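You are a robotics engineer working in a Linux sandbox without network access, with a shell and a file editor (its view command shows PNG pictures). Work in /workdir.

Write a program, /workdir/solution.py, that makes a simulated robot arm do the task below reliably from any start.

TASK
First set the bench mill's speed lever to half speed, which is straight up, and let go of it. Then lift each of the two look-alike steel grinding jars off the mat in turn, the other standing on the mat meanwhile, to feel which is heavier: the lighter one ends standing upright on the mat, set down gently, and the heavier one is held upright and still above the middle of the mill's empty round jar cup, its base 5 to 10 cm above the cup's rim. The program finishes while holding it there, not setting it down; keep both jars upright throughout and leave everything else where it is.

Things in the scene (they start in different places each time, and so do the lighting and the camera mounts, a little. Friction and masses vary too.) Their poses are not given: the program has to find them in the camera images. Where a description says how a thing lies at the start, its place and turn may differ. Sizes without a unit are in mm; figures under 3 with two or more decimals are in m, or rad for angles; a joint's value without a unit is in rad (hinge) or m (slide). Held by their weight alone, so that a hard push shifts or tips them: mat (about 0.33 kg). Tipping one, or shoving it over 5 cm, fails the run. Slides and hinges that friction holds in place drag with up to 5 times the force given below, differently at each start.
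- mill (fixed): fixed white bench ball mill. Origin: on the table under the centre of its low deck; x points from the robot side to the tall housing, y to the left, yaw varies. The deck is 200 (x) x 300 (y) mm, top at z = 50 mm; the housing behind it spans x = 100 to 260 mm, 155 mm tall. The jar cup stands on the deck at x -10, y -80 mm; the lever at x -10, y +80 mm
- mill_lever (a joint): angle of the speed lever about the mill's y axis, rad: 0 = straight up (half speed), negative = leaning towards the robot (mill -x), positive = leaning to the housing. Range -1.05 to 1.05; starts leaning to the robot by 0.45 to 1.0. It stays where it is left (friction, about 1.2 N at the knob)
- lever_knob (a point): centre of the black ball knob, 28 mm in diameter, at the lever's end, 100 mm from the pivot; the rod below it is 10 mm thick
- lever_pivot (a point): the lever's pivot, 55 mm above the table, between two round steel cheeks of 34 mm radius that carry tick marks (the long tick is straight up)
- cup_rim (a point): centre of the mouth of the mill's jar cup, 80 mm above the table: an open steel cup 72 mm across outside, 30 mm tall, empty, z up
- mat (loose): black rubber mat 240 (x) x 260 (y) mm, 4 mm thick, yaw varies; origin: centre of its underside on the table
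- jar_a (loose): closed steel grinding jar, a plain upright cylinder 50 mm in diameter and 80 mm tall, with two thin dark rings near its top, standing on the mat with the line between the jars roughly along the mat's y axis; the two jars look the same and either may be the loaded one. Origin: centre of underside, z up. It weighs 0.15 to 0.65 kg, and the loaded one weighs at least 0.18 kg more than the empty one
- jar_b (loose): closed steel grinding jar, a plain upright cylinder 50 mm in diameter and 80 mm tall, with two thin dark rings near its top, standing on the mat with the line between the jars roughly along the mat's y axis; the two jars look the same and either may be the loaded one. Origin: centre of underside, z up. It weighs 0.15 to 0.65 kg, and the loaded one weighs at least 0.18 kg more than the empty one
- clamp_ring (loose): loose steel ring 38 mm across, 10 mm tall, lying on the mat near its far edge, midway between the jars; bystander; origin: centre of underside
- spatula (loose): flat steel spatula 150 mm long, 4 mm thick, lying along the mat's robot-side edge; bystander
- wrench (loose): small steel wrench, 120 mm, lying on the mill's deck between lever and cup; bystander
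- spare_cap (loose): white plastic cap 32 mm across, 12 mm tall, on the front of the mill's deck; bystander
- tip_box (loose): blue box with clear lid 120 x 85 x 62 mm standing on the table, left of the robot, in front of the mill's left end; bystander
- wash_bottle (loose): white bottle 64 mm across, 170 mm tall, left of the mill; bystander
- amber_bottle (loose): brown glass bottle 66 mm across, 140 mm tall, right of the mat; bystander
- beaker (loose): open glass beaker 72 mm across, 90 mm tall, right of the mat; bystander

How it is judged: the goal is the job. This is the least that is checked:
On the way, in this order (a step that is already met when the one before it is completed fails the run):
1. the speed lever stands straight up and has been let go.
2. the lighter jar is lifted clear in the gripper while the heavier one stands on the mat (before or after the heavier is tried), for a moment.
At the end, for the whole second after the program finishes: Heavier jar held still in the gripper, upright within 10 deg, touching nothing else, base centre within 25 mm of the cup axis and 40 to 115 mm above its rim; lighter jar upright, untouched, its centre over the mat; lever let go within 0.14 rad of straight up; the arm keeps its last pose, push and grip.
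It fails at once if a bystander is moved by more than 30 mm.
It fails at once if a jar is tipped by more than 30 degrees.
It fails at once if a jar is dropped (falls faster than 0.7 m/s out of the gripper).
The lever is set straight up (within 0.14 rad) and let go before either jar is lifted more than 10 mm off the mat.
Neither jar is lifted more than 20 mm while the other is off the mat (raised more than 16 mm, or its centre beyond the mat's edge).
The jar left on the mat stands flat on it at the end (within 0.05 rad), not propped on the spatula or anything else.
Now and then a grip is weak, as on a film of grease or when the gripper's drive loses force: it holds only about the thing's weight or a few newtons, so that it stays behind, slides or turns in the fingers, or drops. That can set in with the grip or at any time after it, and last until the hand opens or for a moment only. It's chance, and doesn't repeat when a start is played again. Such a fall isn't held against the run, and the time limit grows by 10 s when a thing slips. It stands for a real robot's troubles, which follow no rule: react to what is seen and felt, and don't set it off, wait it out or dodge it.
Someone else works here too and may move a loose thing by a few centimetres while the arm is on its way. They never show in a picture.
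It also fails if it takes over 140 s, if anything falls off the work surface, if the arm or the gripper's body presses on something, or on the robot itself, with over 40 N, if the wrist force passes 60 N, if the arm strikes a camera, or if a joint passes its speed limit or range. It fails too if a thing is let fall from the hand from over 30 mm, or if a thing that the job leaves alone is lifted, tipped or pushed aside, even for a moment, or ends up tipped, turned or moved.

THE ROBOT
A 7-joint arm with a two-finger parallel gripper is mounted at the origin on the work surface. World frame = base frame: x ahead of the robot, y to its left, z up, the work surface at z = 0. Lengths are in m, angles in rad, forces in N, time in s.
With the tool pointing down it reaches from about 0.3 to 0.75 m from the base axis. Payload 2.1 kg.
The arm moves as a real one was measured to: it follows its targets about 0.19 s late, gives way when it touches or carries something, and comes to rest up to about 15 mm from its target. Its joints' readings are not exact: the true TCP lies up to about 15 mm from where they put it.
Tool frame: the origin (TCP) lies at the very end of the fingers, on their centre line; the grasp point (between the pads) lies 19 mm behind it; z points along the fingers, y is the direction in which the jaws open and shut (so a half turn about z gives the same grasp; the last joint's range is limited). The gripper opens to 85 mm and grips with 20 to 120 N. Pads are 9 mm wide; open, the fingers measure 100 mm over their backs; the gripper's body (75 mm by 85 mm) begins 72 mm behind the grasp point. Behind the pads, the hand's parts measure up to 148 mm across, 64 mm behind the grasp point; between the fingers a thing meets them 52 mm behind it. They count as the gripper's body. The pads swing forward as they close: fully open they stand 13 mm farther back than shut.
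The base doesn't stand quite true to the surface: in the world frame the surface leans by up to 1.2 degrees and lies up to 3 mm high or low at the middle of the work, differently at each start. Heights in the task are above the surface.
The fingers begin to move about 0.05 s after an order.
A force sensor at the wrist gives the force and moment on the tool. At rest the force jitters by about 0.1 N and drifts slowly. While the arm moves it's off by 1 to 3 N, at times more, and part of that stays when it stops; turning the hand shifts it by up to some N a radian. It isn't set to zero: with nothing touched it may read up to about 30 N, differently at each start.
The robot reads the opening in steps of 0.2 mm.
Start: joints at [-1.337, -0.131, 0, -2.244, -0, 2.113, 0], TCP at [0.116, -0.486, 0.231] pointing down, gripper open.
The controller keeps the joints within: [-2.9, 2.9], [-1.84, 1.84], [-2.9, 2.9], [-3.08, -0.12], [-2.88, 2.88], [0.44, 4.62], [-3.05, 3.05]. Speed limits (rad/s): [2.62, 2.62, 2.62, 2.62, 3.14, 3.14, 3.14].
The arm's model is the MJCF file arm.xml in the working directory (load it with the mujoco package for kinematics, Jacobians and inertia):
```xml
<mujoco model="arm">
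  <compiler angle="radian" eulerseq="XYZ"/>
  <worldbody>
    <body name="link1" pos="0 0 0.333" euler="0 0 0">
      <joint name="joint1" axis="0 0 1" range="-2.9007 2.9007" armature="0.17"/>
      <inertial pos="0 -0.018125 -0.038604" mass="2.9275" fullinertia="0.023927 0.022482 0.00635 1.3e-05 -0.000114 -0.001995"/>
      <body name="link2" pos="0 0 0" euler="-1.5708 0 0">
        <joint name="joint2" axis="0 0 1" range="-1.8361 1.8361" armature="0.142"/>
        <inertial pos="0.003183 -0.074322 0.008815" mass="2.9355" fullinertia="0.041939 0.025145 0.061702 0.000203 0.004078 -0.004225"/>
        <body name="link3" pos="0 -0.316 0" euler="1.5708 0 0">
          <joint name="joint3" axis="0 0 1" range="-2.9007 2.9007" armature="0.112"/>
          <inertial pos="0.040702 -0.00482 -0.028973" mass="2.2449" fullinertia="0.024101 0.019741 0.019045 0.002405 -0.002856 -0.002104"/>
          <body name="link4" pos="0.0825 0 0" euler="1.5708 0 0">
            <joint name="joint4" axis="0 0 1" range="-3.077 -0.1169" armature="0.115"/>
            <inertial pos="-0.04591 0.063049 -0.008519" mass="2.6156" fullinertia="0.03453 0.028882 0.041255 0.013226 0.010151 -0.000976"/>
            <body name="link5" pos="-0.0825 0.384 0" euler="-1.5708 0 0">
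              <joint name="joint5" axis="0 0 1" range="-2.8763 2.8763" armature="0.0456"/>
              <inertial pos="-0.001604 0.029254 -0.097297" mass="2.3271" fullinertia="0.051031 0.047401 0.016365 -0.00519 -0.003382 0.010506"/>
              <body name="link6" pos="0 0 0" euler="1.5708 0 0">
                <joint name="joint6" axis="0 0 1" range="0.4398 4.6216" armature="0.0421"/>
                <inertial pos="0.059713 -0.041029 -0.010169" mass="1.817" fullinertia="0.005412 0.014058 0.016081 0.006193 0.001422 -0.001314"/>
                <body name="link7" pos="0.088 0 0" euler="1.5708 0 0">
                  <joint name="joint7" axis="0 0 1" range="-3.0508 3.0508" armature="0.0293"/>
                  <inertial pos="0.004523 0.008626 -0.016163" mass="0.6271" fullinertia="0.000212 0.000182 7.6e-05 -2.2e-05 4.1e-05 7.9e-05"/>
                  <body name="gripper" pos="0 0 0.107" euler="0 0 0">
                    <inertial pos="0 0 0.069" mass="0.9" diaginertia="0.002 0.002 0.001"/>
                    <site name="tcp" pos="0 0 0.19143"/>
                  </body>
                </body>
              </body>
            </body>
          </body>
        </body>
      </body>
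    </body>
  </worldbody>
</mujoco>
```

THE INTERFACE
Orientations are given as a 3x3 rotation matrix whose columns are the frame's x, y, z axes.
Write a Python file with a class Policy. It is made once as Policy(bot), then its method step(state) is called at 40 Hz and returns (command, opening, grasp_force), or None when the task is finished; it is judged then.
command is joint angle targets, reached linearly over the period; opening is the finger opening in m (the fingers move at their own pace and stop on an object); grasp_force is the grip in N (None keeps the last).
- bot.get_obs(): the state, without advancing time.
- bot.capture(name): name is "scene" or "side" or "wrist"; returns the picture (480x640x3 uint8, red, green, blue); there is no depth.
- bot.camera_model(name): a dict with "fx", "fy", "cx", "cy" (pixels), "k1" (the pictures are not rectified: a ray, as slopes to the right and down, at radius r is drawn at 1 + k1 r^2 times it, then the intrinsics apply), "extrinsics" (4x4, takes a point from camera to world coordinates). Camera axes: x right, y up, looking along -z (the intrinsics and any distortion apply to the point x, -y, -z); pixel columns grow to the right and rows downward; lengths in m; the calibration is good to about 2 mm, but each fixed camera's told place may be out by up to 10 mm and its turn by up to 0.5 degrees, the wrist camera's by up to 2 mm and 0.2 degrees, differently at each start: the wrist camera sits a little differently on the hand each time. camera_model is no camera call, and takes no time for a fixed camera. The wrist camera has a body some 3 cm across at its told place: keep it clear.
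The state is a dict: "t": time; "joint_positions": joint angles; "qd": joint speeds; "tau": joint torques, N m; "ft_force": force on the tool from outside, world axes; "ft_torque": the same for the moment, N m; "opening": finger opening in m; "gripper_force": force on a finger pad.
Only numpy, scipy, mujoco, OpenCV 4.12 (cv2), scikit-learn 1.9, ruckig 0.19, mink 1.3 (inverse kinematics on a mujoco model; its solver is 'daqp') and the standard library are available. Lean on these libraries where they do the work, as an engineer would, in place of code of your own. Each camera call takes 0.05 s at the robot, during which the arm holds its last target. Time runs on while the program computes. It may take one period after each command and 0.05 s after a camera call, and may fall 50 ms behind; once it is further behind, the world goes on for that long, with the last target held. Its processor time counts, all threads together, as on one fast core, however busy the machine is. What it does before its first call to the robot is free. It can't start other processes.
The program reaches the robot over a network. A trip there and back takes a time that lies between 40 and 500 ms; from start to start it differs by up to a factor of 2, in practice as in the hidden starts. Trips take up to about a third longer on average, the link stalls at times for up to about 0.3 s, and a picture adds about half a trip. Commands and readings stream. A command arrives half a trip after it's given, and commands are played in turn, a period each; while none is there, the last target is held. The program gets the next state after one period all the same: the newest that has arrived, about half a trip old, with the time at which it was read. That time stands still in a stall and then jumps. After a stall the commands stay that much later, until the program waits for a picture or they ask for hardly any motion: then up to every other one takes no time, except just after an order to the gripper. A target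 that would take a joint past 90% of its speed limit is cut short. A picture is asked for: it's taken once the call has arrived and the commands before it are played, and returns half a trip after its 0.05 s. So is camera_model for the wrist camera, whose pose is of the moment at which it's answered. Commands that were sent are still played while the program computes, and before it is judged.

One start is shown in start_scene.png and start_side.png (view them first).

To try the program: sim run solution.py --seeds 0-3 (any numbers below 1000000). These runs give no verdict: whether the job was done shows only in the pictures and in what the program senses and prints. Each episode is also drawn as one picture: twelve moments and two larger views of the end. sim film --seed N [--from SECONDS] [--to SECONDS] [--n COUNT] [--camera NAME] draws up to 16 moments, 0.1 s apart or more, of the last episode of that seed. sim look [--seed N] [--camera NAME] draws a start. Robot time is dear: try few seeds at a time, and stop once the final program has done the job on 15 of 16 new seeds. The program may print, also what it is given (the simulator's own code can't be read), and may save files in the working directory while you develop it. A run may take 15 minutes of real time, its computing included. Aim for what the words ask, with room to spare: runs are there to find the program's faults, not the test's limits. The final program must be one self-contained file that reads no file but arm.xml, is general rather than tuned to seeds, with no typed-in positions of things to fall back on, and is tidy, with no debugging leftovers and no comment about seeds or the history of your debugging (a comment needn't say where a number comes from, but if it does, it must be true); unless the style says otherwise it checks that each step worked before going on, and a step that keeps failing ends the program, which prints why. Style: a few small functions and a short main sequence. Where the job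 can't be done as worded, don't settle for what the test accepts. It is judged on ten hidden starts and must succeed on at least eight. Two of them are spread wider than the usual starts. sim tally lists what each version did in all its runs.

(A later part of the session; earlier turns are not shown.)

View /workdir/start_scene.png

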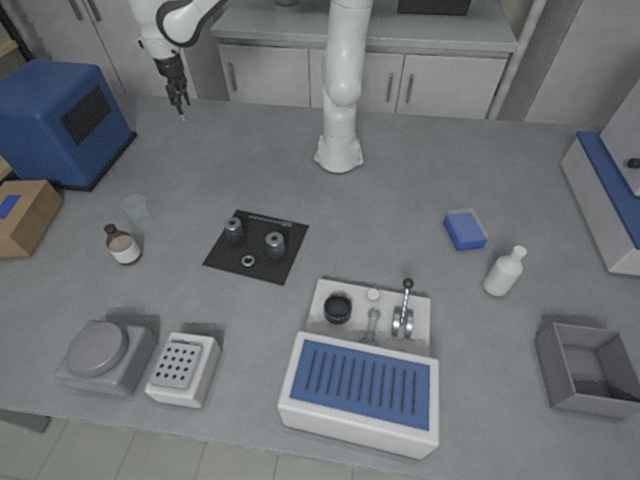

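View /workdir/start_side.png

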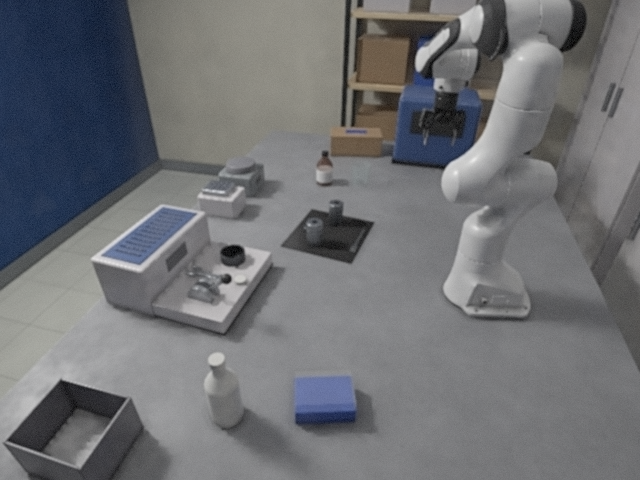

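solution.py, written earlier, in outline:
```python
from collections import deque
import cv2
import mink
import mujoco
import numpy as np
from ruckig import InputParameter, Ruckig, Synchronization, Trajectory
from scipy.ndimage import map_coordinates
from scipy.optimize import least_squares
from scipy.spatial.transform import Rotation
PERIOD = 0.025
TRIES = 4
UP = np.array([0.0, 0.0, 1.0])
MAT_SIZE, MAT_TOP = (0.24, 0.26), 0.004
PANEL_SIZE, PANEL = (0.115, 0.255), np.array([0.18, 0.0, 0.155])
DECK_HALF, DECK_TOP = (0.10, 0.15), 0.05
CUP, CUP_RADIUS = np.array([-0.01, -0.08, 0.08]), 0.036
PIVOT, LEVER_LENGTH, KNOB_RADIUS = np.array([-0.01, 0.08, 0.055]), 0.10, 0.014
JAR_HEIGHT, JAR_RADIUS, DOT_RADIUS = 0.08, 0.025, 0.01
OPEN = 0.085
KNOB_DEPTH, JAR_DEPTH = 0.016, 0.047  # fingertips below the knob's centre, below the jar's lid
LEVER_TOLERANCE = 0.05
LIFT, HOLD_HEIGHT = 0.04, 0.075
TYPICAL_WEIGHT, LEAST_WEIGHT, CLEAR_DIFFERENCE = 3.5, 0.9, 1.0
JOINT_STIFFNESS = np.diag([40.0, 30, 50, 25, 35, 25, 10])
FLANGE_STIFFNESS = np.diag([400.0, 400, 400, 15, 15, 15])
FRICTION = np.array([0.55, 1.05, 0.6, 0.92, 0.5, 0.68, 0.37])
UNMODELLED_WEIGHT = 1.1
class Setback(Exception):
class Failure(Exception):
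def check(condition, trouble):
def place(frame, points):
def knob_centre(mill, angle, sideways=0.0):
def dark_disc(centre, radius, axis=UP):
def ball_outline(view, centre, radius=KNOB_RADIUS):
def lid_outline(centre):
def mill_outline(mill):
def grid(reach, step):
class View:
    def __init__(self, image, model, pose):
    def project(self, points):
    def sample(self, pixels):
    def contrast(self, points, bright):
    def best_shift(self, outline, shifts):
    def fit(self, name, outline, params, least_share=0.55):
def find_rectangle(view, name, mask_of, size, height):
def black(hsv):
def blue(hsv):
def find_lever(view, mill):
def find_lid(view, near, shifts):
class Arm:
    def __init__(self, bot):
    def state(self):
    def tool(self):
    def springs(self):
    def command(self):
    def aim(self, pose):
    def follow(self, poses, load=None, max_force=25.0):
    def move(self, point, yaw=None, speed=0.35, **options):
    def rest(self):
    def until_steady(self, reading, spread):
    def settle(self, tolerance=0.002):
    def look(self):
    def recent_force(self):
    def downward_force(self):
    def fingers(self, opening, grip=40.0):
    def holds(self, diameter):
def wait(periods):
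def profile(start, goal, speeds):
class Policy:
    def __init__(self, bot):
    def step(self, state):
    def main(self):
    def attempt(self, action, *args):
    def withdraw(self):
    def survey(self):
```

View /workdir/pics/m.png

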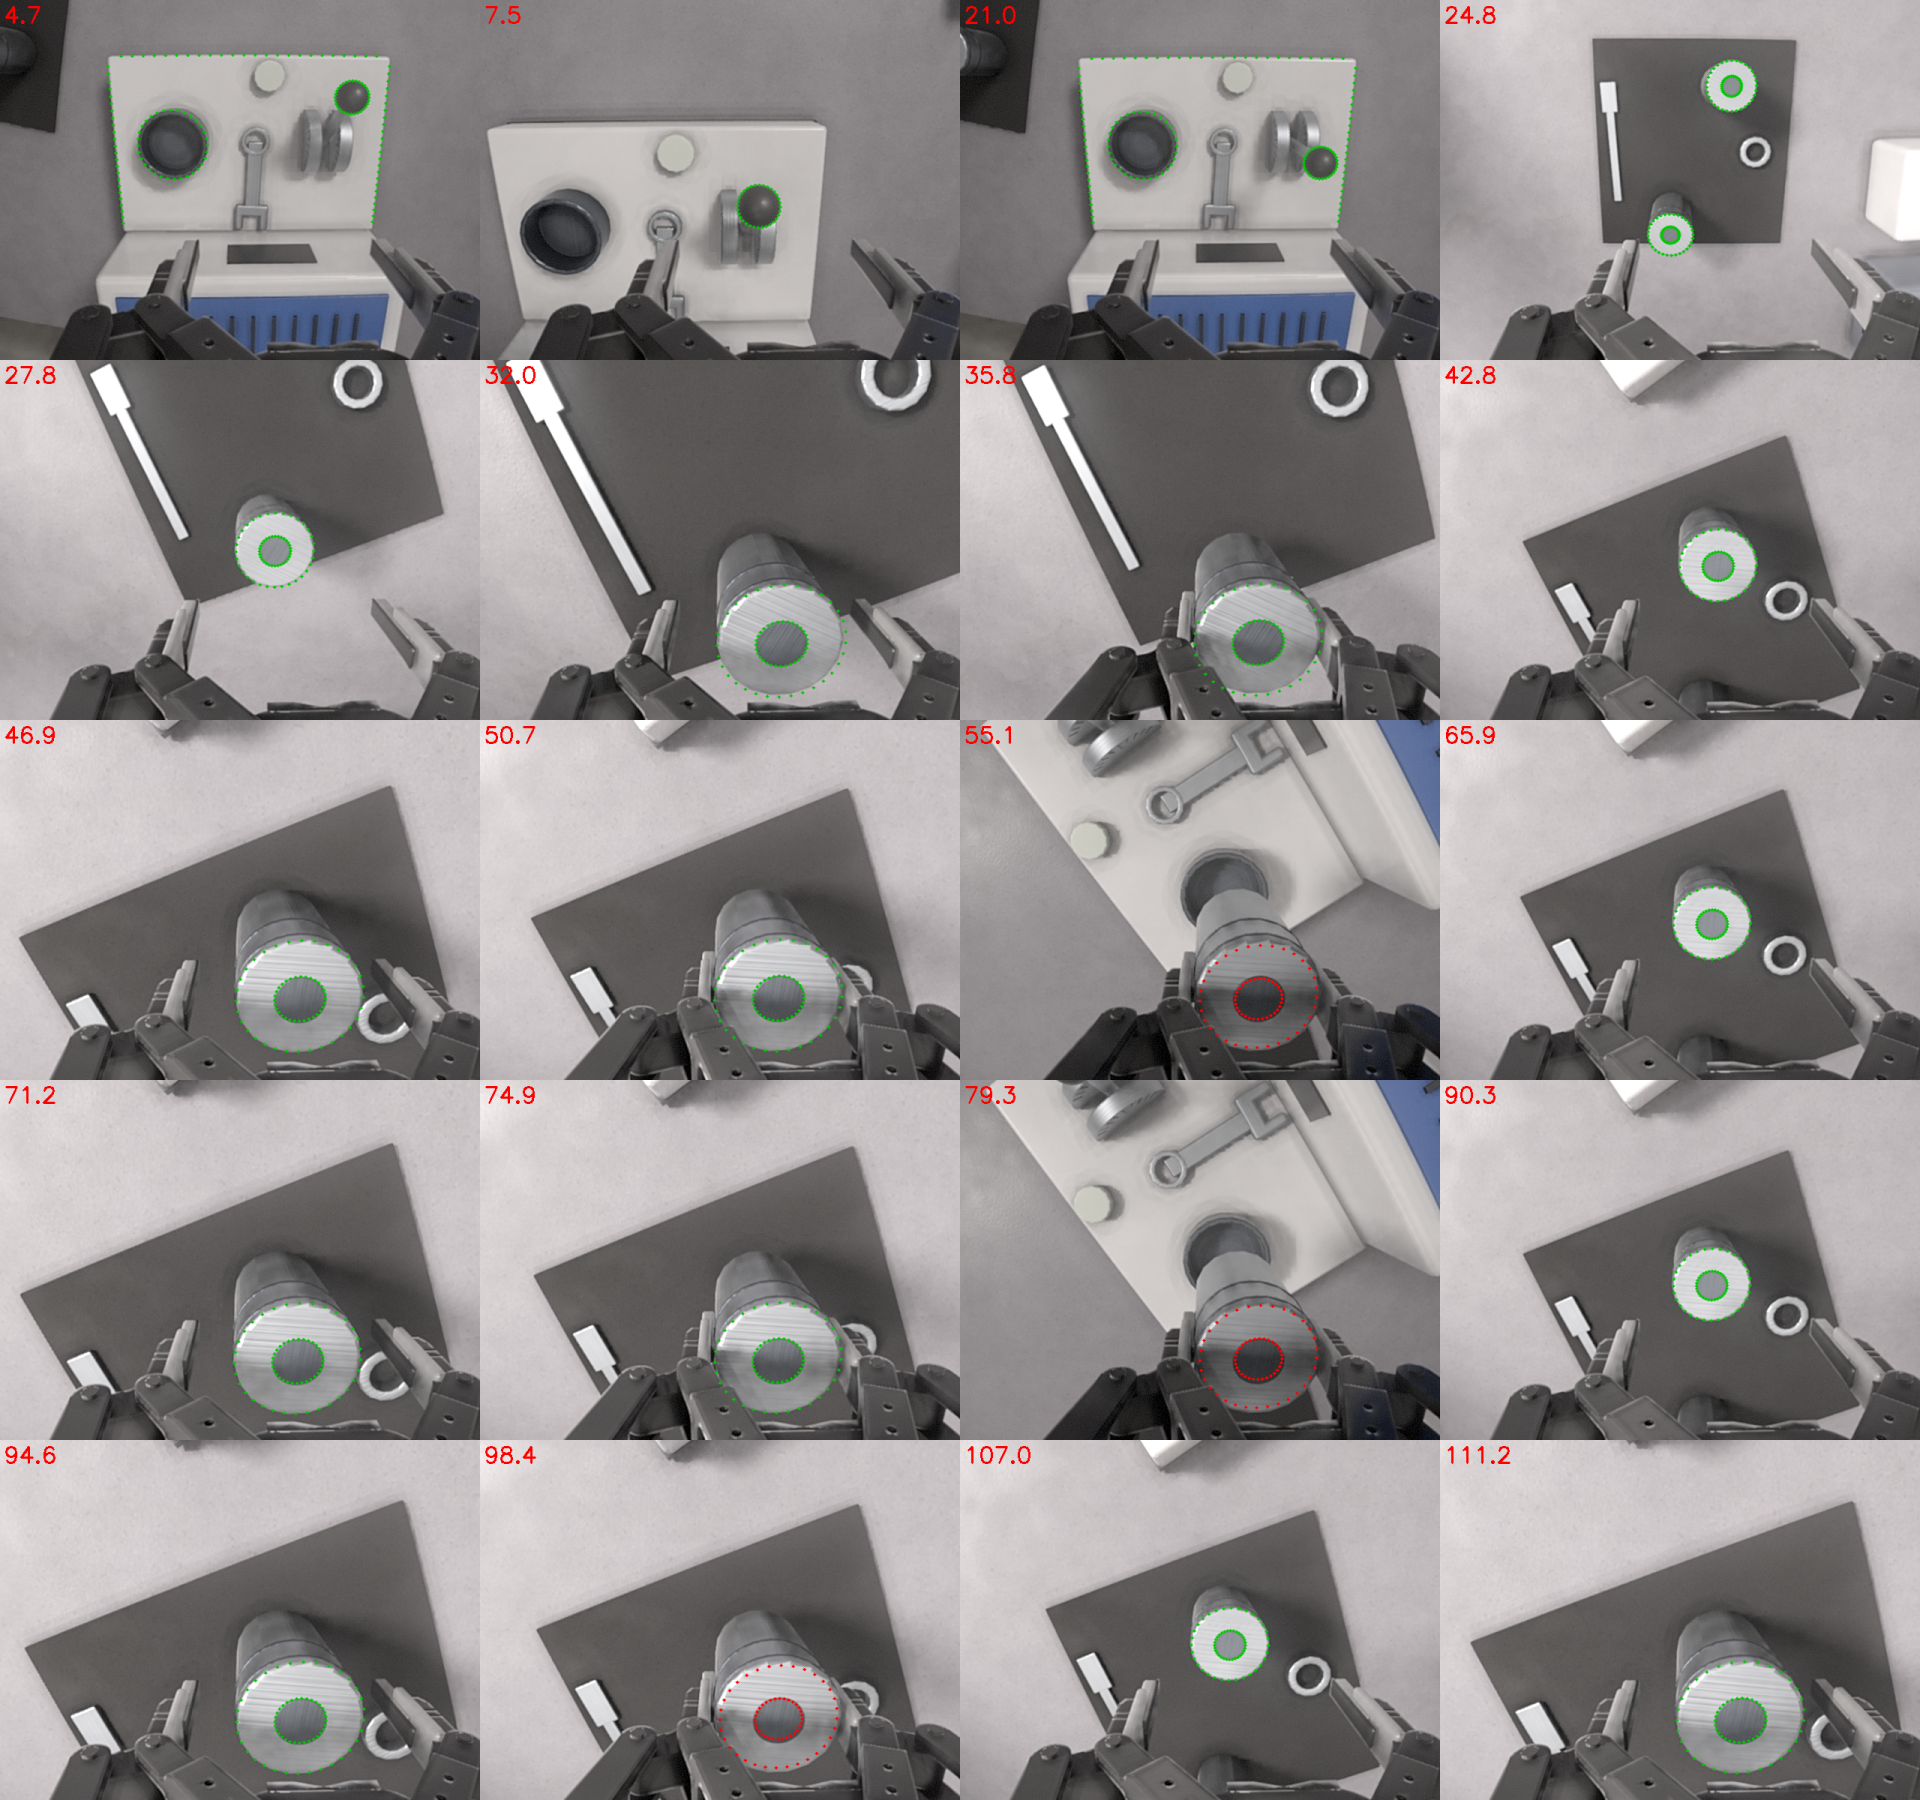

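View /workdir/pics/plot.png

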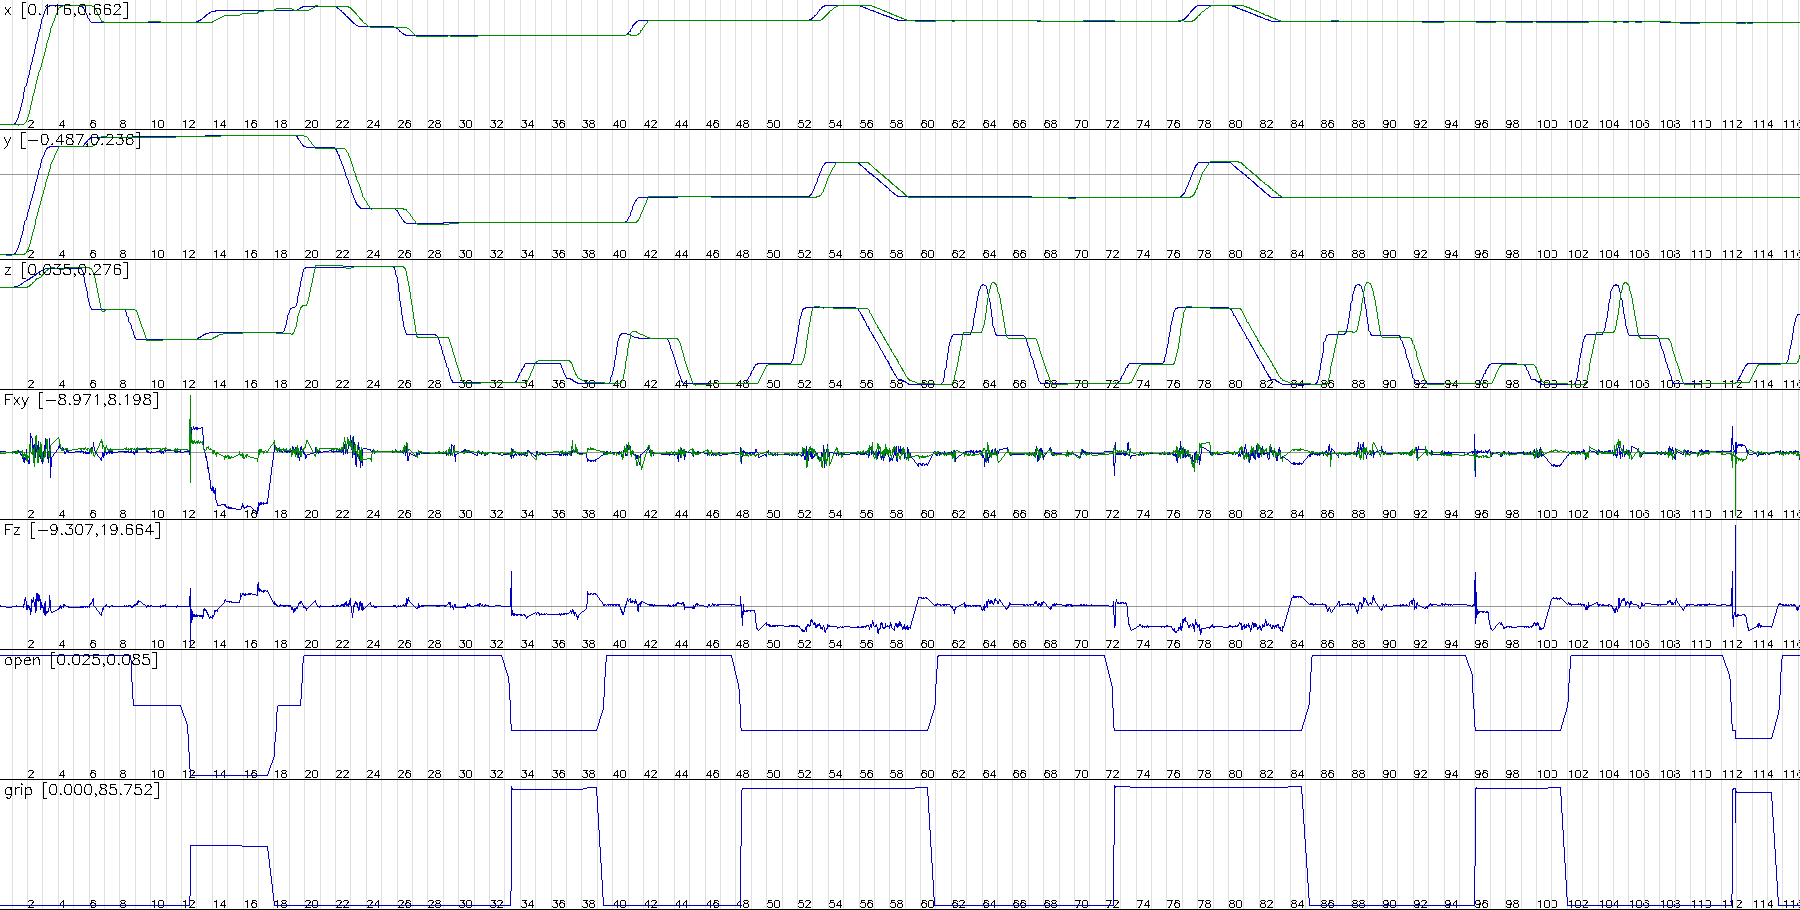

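```bash
cd /workdir; cat > dev/t3.py <<'E'
import pickle,sys; sys.path.insert(0,'.'); from solution import *
np.set_printoptions(precision=1,suppress=True,linewidth=170)
L,P=pickle.load(open('data/s1.pkl','rb'))
for l in L:
    if 112.6<l[1]['t']<113.25: print(round(l[1]['t'],3),round(l[1]['opening']*1e3,1),round(l[1]['gripper_force']),l[1]['ft_force'],l[1]['ft_torque']*1e2)
t=np.array([l[1]['t'] for l in L]); M=np.array([l[1]['ft_torque'] for l in L]); F=np.array([l[1]['ft_force'] for l in L])
av=lambda X,a:X[(t>a-.4)&(t<=a)].mean(0)
for a,b in ((31.96,35.75),(46.92,50.72),(71.12,74.86),(94.55,98.37),(111.22,115.11)):
    w=-(av(F,b)-av(F,a))[2]; m=av(M,b)-av(M,a); T=L[np.searchsorted(t,b)][3]; print('off tool',np.array([m[1]/w,-m[0]/w,0])@T[:3,:3]*1e3)
def ray(v,p): d=p-v.pose[:3,3]; return v.pose[:3,3],d/np.linalg.norm(d)
def tri(rs):
    A=sum(np.eye(3)-np.outer(d,d) for o,d in rs); b=sum((np.eye(3)-np.outer(d,d))@o for o,d in rs); return np.linalg.solve(A,b)
rs=[]
for p in P[5:]:
    v=View(*p[1:4]); c=p[4][0][3]; d=v.fit('dot',lambda q:dark_disc(q,.01),c); rs.append(ray(v,d)); T=L[np.searchsorted(t,p[0])][3]
    print(round(p[0],1),c*1e3,d*1e3,'tool',(d-T[:3,3])@T[:3,:3]*1e3,'tri',tri(rs[-2:])*1e3 if len(rs)>1 else '')
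E
python dev/t3.py; sim film --seed 1 --from 112 --to 117 --n 8 --camera wrist
```

```text
112.617 64.1 0 [ 0.9 -5.1 -1.9] [-4.2 -7.8  6.5]
112.642 60.3 0 [ 0.9 -5.1 -1.7] [-3.6 -7.5  6.2]
112.667 56.5 0 [ 0.8 -5.  -1.9] [-3.7 -8.1  5.7]
112.692 52.9 0 [ 1.  -5.  -1.8] [-4.3 -7.5  6.6]
112.717 49.3 16 [ 4.4 -7.   6.3] [-80.  -82.    3.7]
112.742 47.6 83 [ 2.5 -5.1 -5.2] [-14.3 -40.6   5.3]
112.767 47.6 83 [ 1.3 -5.3 -5.4] [-16.1 -14.2   6.5]
112.792 47.6 83 [ 1.4 -4.7 -7.1] [-14.4 -13.6   6.5]
112.817 47.6 84 [ 1.3 -5.2 -4.4] [-16.3 -17.    5.9]
112.833 47.6 83 [ 1.  -5.3 -4.2] [-17.  -16.7   6.7]
112.858 47.6 83 [ 0.9 -5.4 -4.2] [-17.2 -20.4   5.9]
112.892 47.6 83 [ 1.  -5.2 -3.3] [-18.4 -21.    5.6]
112.917 47.2 59 [ -3.2 -13.8   0.7] [-298.2  116.7   13. ]
112.933 44.4 72 [-5.5 -6.2 17.4] [ 21.  168.   20.9]
112.95 43.8 80 [ 2.2 -7.  -4.7] [-83.6 -32.3   6.6]
112.975 43.8 80 [ 0.5 -6.  -4.7] [-40.2  -8.    7.6]
113.017 43.8 81 [ 2.1 -5.4 -4.5] [-17.3 -51.8   1.8]
113.042 43.8 80 [ 1.5 -5.7 -4.7] [-32.8 -41.2   3.2]
113.058 43.8 80 [ 1.7 -5.6 -4.1] [-38.1 -38.8   2.5]
113.083 43.8 81 [ 1.9 -6.  -4.3] [-41.3 -46.4   2.3]
113.117 43.8 80 [ 1.7 -5.8 -4.5] [-38.4 -40.3   2.3]
113.142 43.8 80 [ 1.8 -5.7 -4.2] [-41.3 -43.5   2.3]
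113.167 43.8 80 [ 1.7 -5.8 -4.4] [-38.2 -42.9   1.9]
113.192 43.8 80 [ 1.8 -5.8 -4.3] [-40.1 -43.4   1.5]
113.208 43.8 80 [ 1.7 -5.7 -4.3] [-40.1 -43.2   2.7]
113.225 43.8 80 [ 1.7 -6.  -4.4] [-39.6 -43.2   1.3]
off tool [-9.9 -3.3 -0. ]
off tool [-10.3   3.2  -0. ]
off tool [-8.4  4.6  0. ]
off tool [-8.2  3.5  0. ]
off tool [-14.9   2.4  -0. ]
27.8 [ 523.4 -290.9   86.2] [ 523.5 -289.8   89.6] tool [-10.7   1.2  41.2] tri 
32.0 [ 524.8 -287.7   90.9] [ 524.8 -287.3   91.3] tool [ -3.2   0.  -52.1] tri [ 523.9 -291.4   85.2]
35.8 [ 525.2 -288.1  134.2] [ 525.3 -287.7  134.7] tool [ -3.1   1.1 -51. ] tri [  353.6 -1814.8 -2175.7]
42.8 [ 592.  -136.4   84.2] [ 592.3 -134.7   89.3] tool [-0.8 -1.1 40. ] tri [598.6 133.8 774. ]
46.9 [ 592.7 -133.8   86.9] [ 592.9 -131.8   90.6] tool [ -5.7   0.9 -53.2] tri [ 592.1 -137.7   81.6]
50.7 [ 592.4 -133.3  125.7] [ 592.6 -131.8  128.5] tool [ -5.7   1.3 -52.5] tri [  485.3  -991.6 -1211. ]
55.1 [660.4  67.5 228.6] [661.6  76.4 242.3] tool [ -5.8   1.3 -52.7] tri [ -137.7 -6049.9 -9062.3]
65.9 [ 588.6 -138.2   84.5] [ 588.9 -136.7   89. ] tool [-2.1  2.8 40.4] tri [ 589.4 -296.1 -328.9]
71.2 [ 589.5 -135.7   87.1] [ 589.7 -133.9   90.5] tool [ -4.2   1.5 -52.4] tri [ 588.8 -139.2   82.4]
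74.9 [ 588.6 -135.2  124.2] [ 588.9 -133.5  127.4] tool [ -4.4   1.3 -52.1] tri [  467.7 -1091.3 -1347.2]
79.3 [660.1  71.3 228.8] [660.7  78.9 242.1] tool [ -4.5   1.3 -52.3] tri [1053.6 3346.4 5327.6]
90.3 [ 585.3 -138.6   84.2] [ 585.6 -137.1   88.8] tool [-1.   2.9 41. ] tri [ 587.7 -300.7 -338.8]
94.6 [ 586.2 -135.9   87.1] [ 586.4 -134.    90.7] tool [ -5.2   0.8 -53.5] tri [ 585.5 -139.7   82. ]
98.4 [ 585.  -142.2  114.9] [ 585.9 -134.1  128.4] tool [ -5.    1.2 -52.5] tri [  501.8  -911.3 -1073. ]
107.0 [ 581.2 -137.6   84.5] [ 581.5 -136.1   89.1] tool [-1.5  4.1 40.4] tri [ 587.7 -104.3  173.8]
111.2 [ 582.1 -135.1   87.1] [ 582.2 -133.1   90.7] tool [ -5.2   0.7 -53.3] tri [ 581.4 -138.7   82.3]
picture: /workdir/pics/part_0_1.png
```

View /workdir/pics/part_0_1.png

```bash
cd /workdir; python -c "
import pickle,cv2,numpy as np
L,P=pickle.load(open('data/s1.pkl','rb'))
cv2.imwrite('pics/m.png',np.hstack([cv2.resize(P[i][1][200:,180:580,::-1],None,fx=2.4,fy=2.4,interpolation=cv2.INTER_CUBIC) for i in (9,10)]))"
```

View /workdir/pics/m.png

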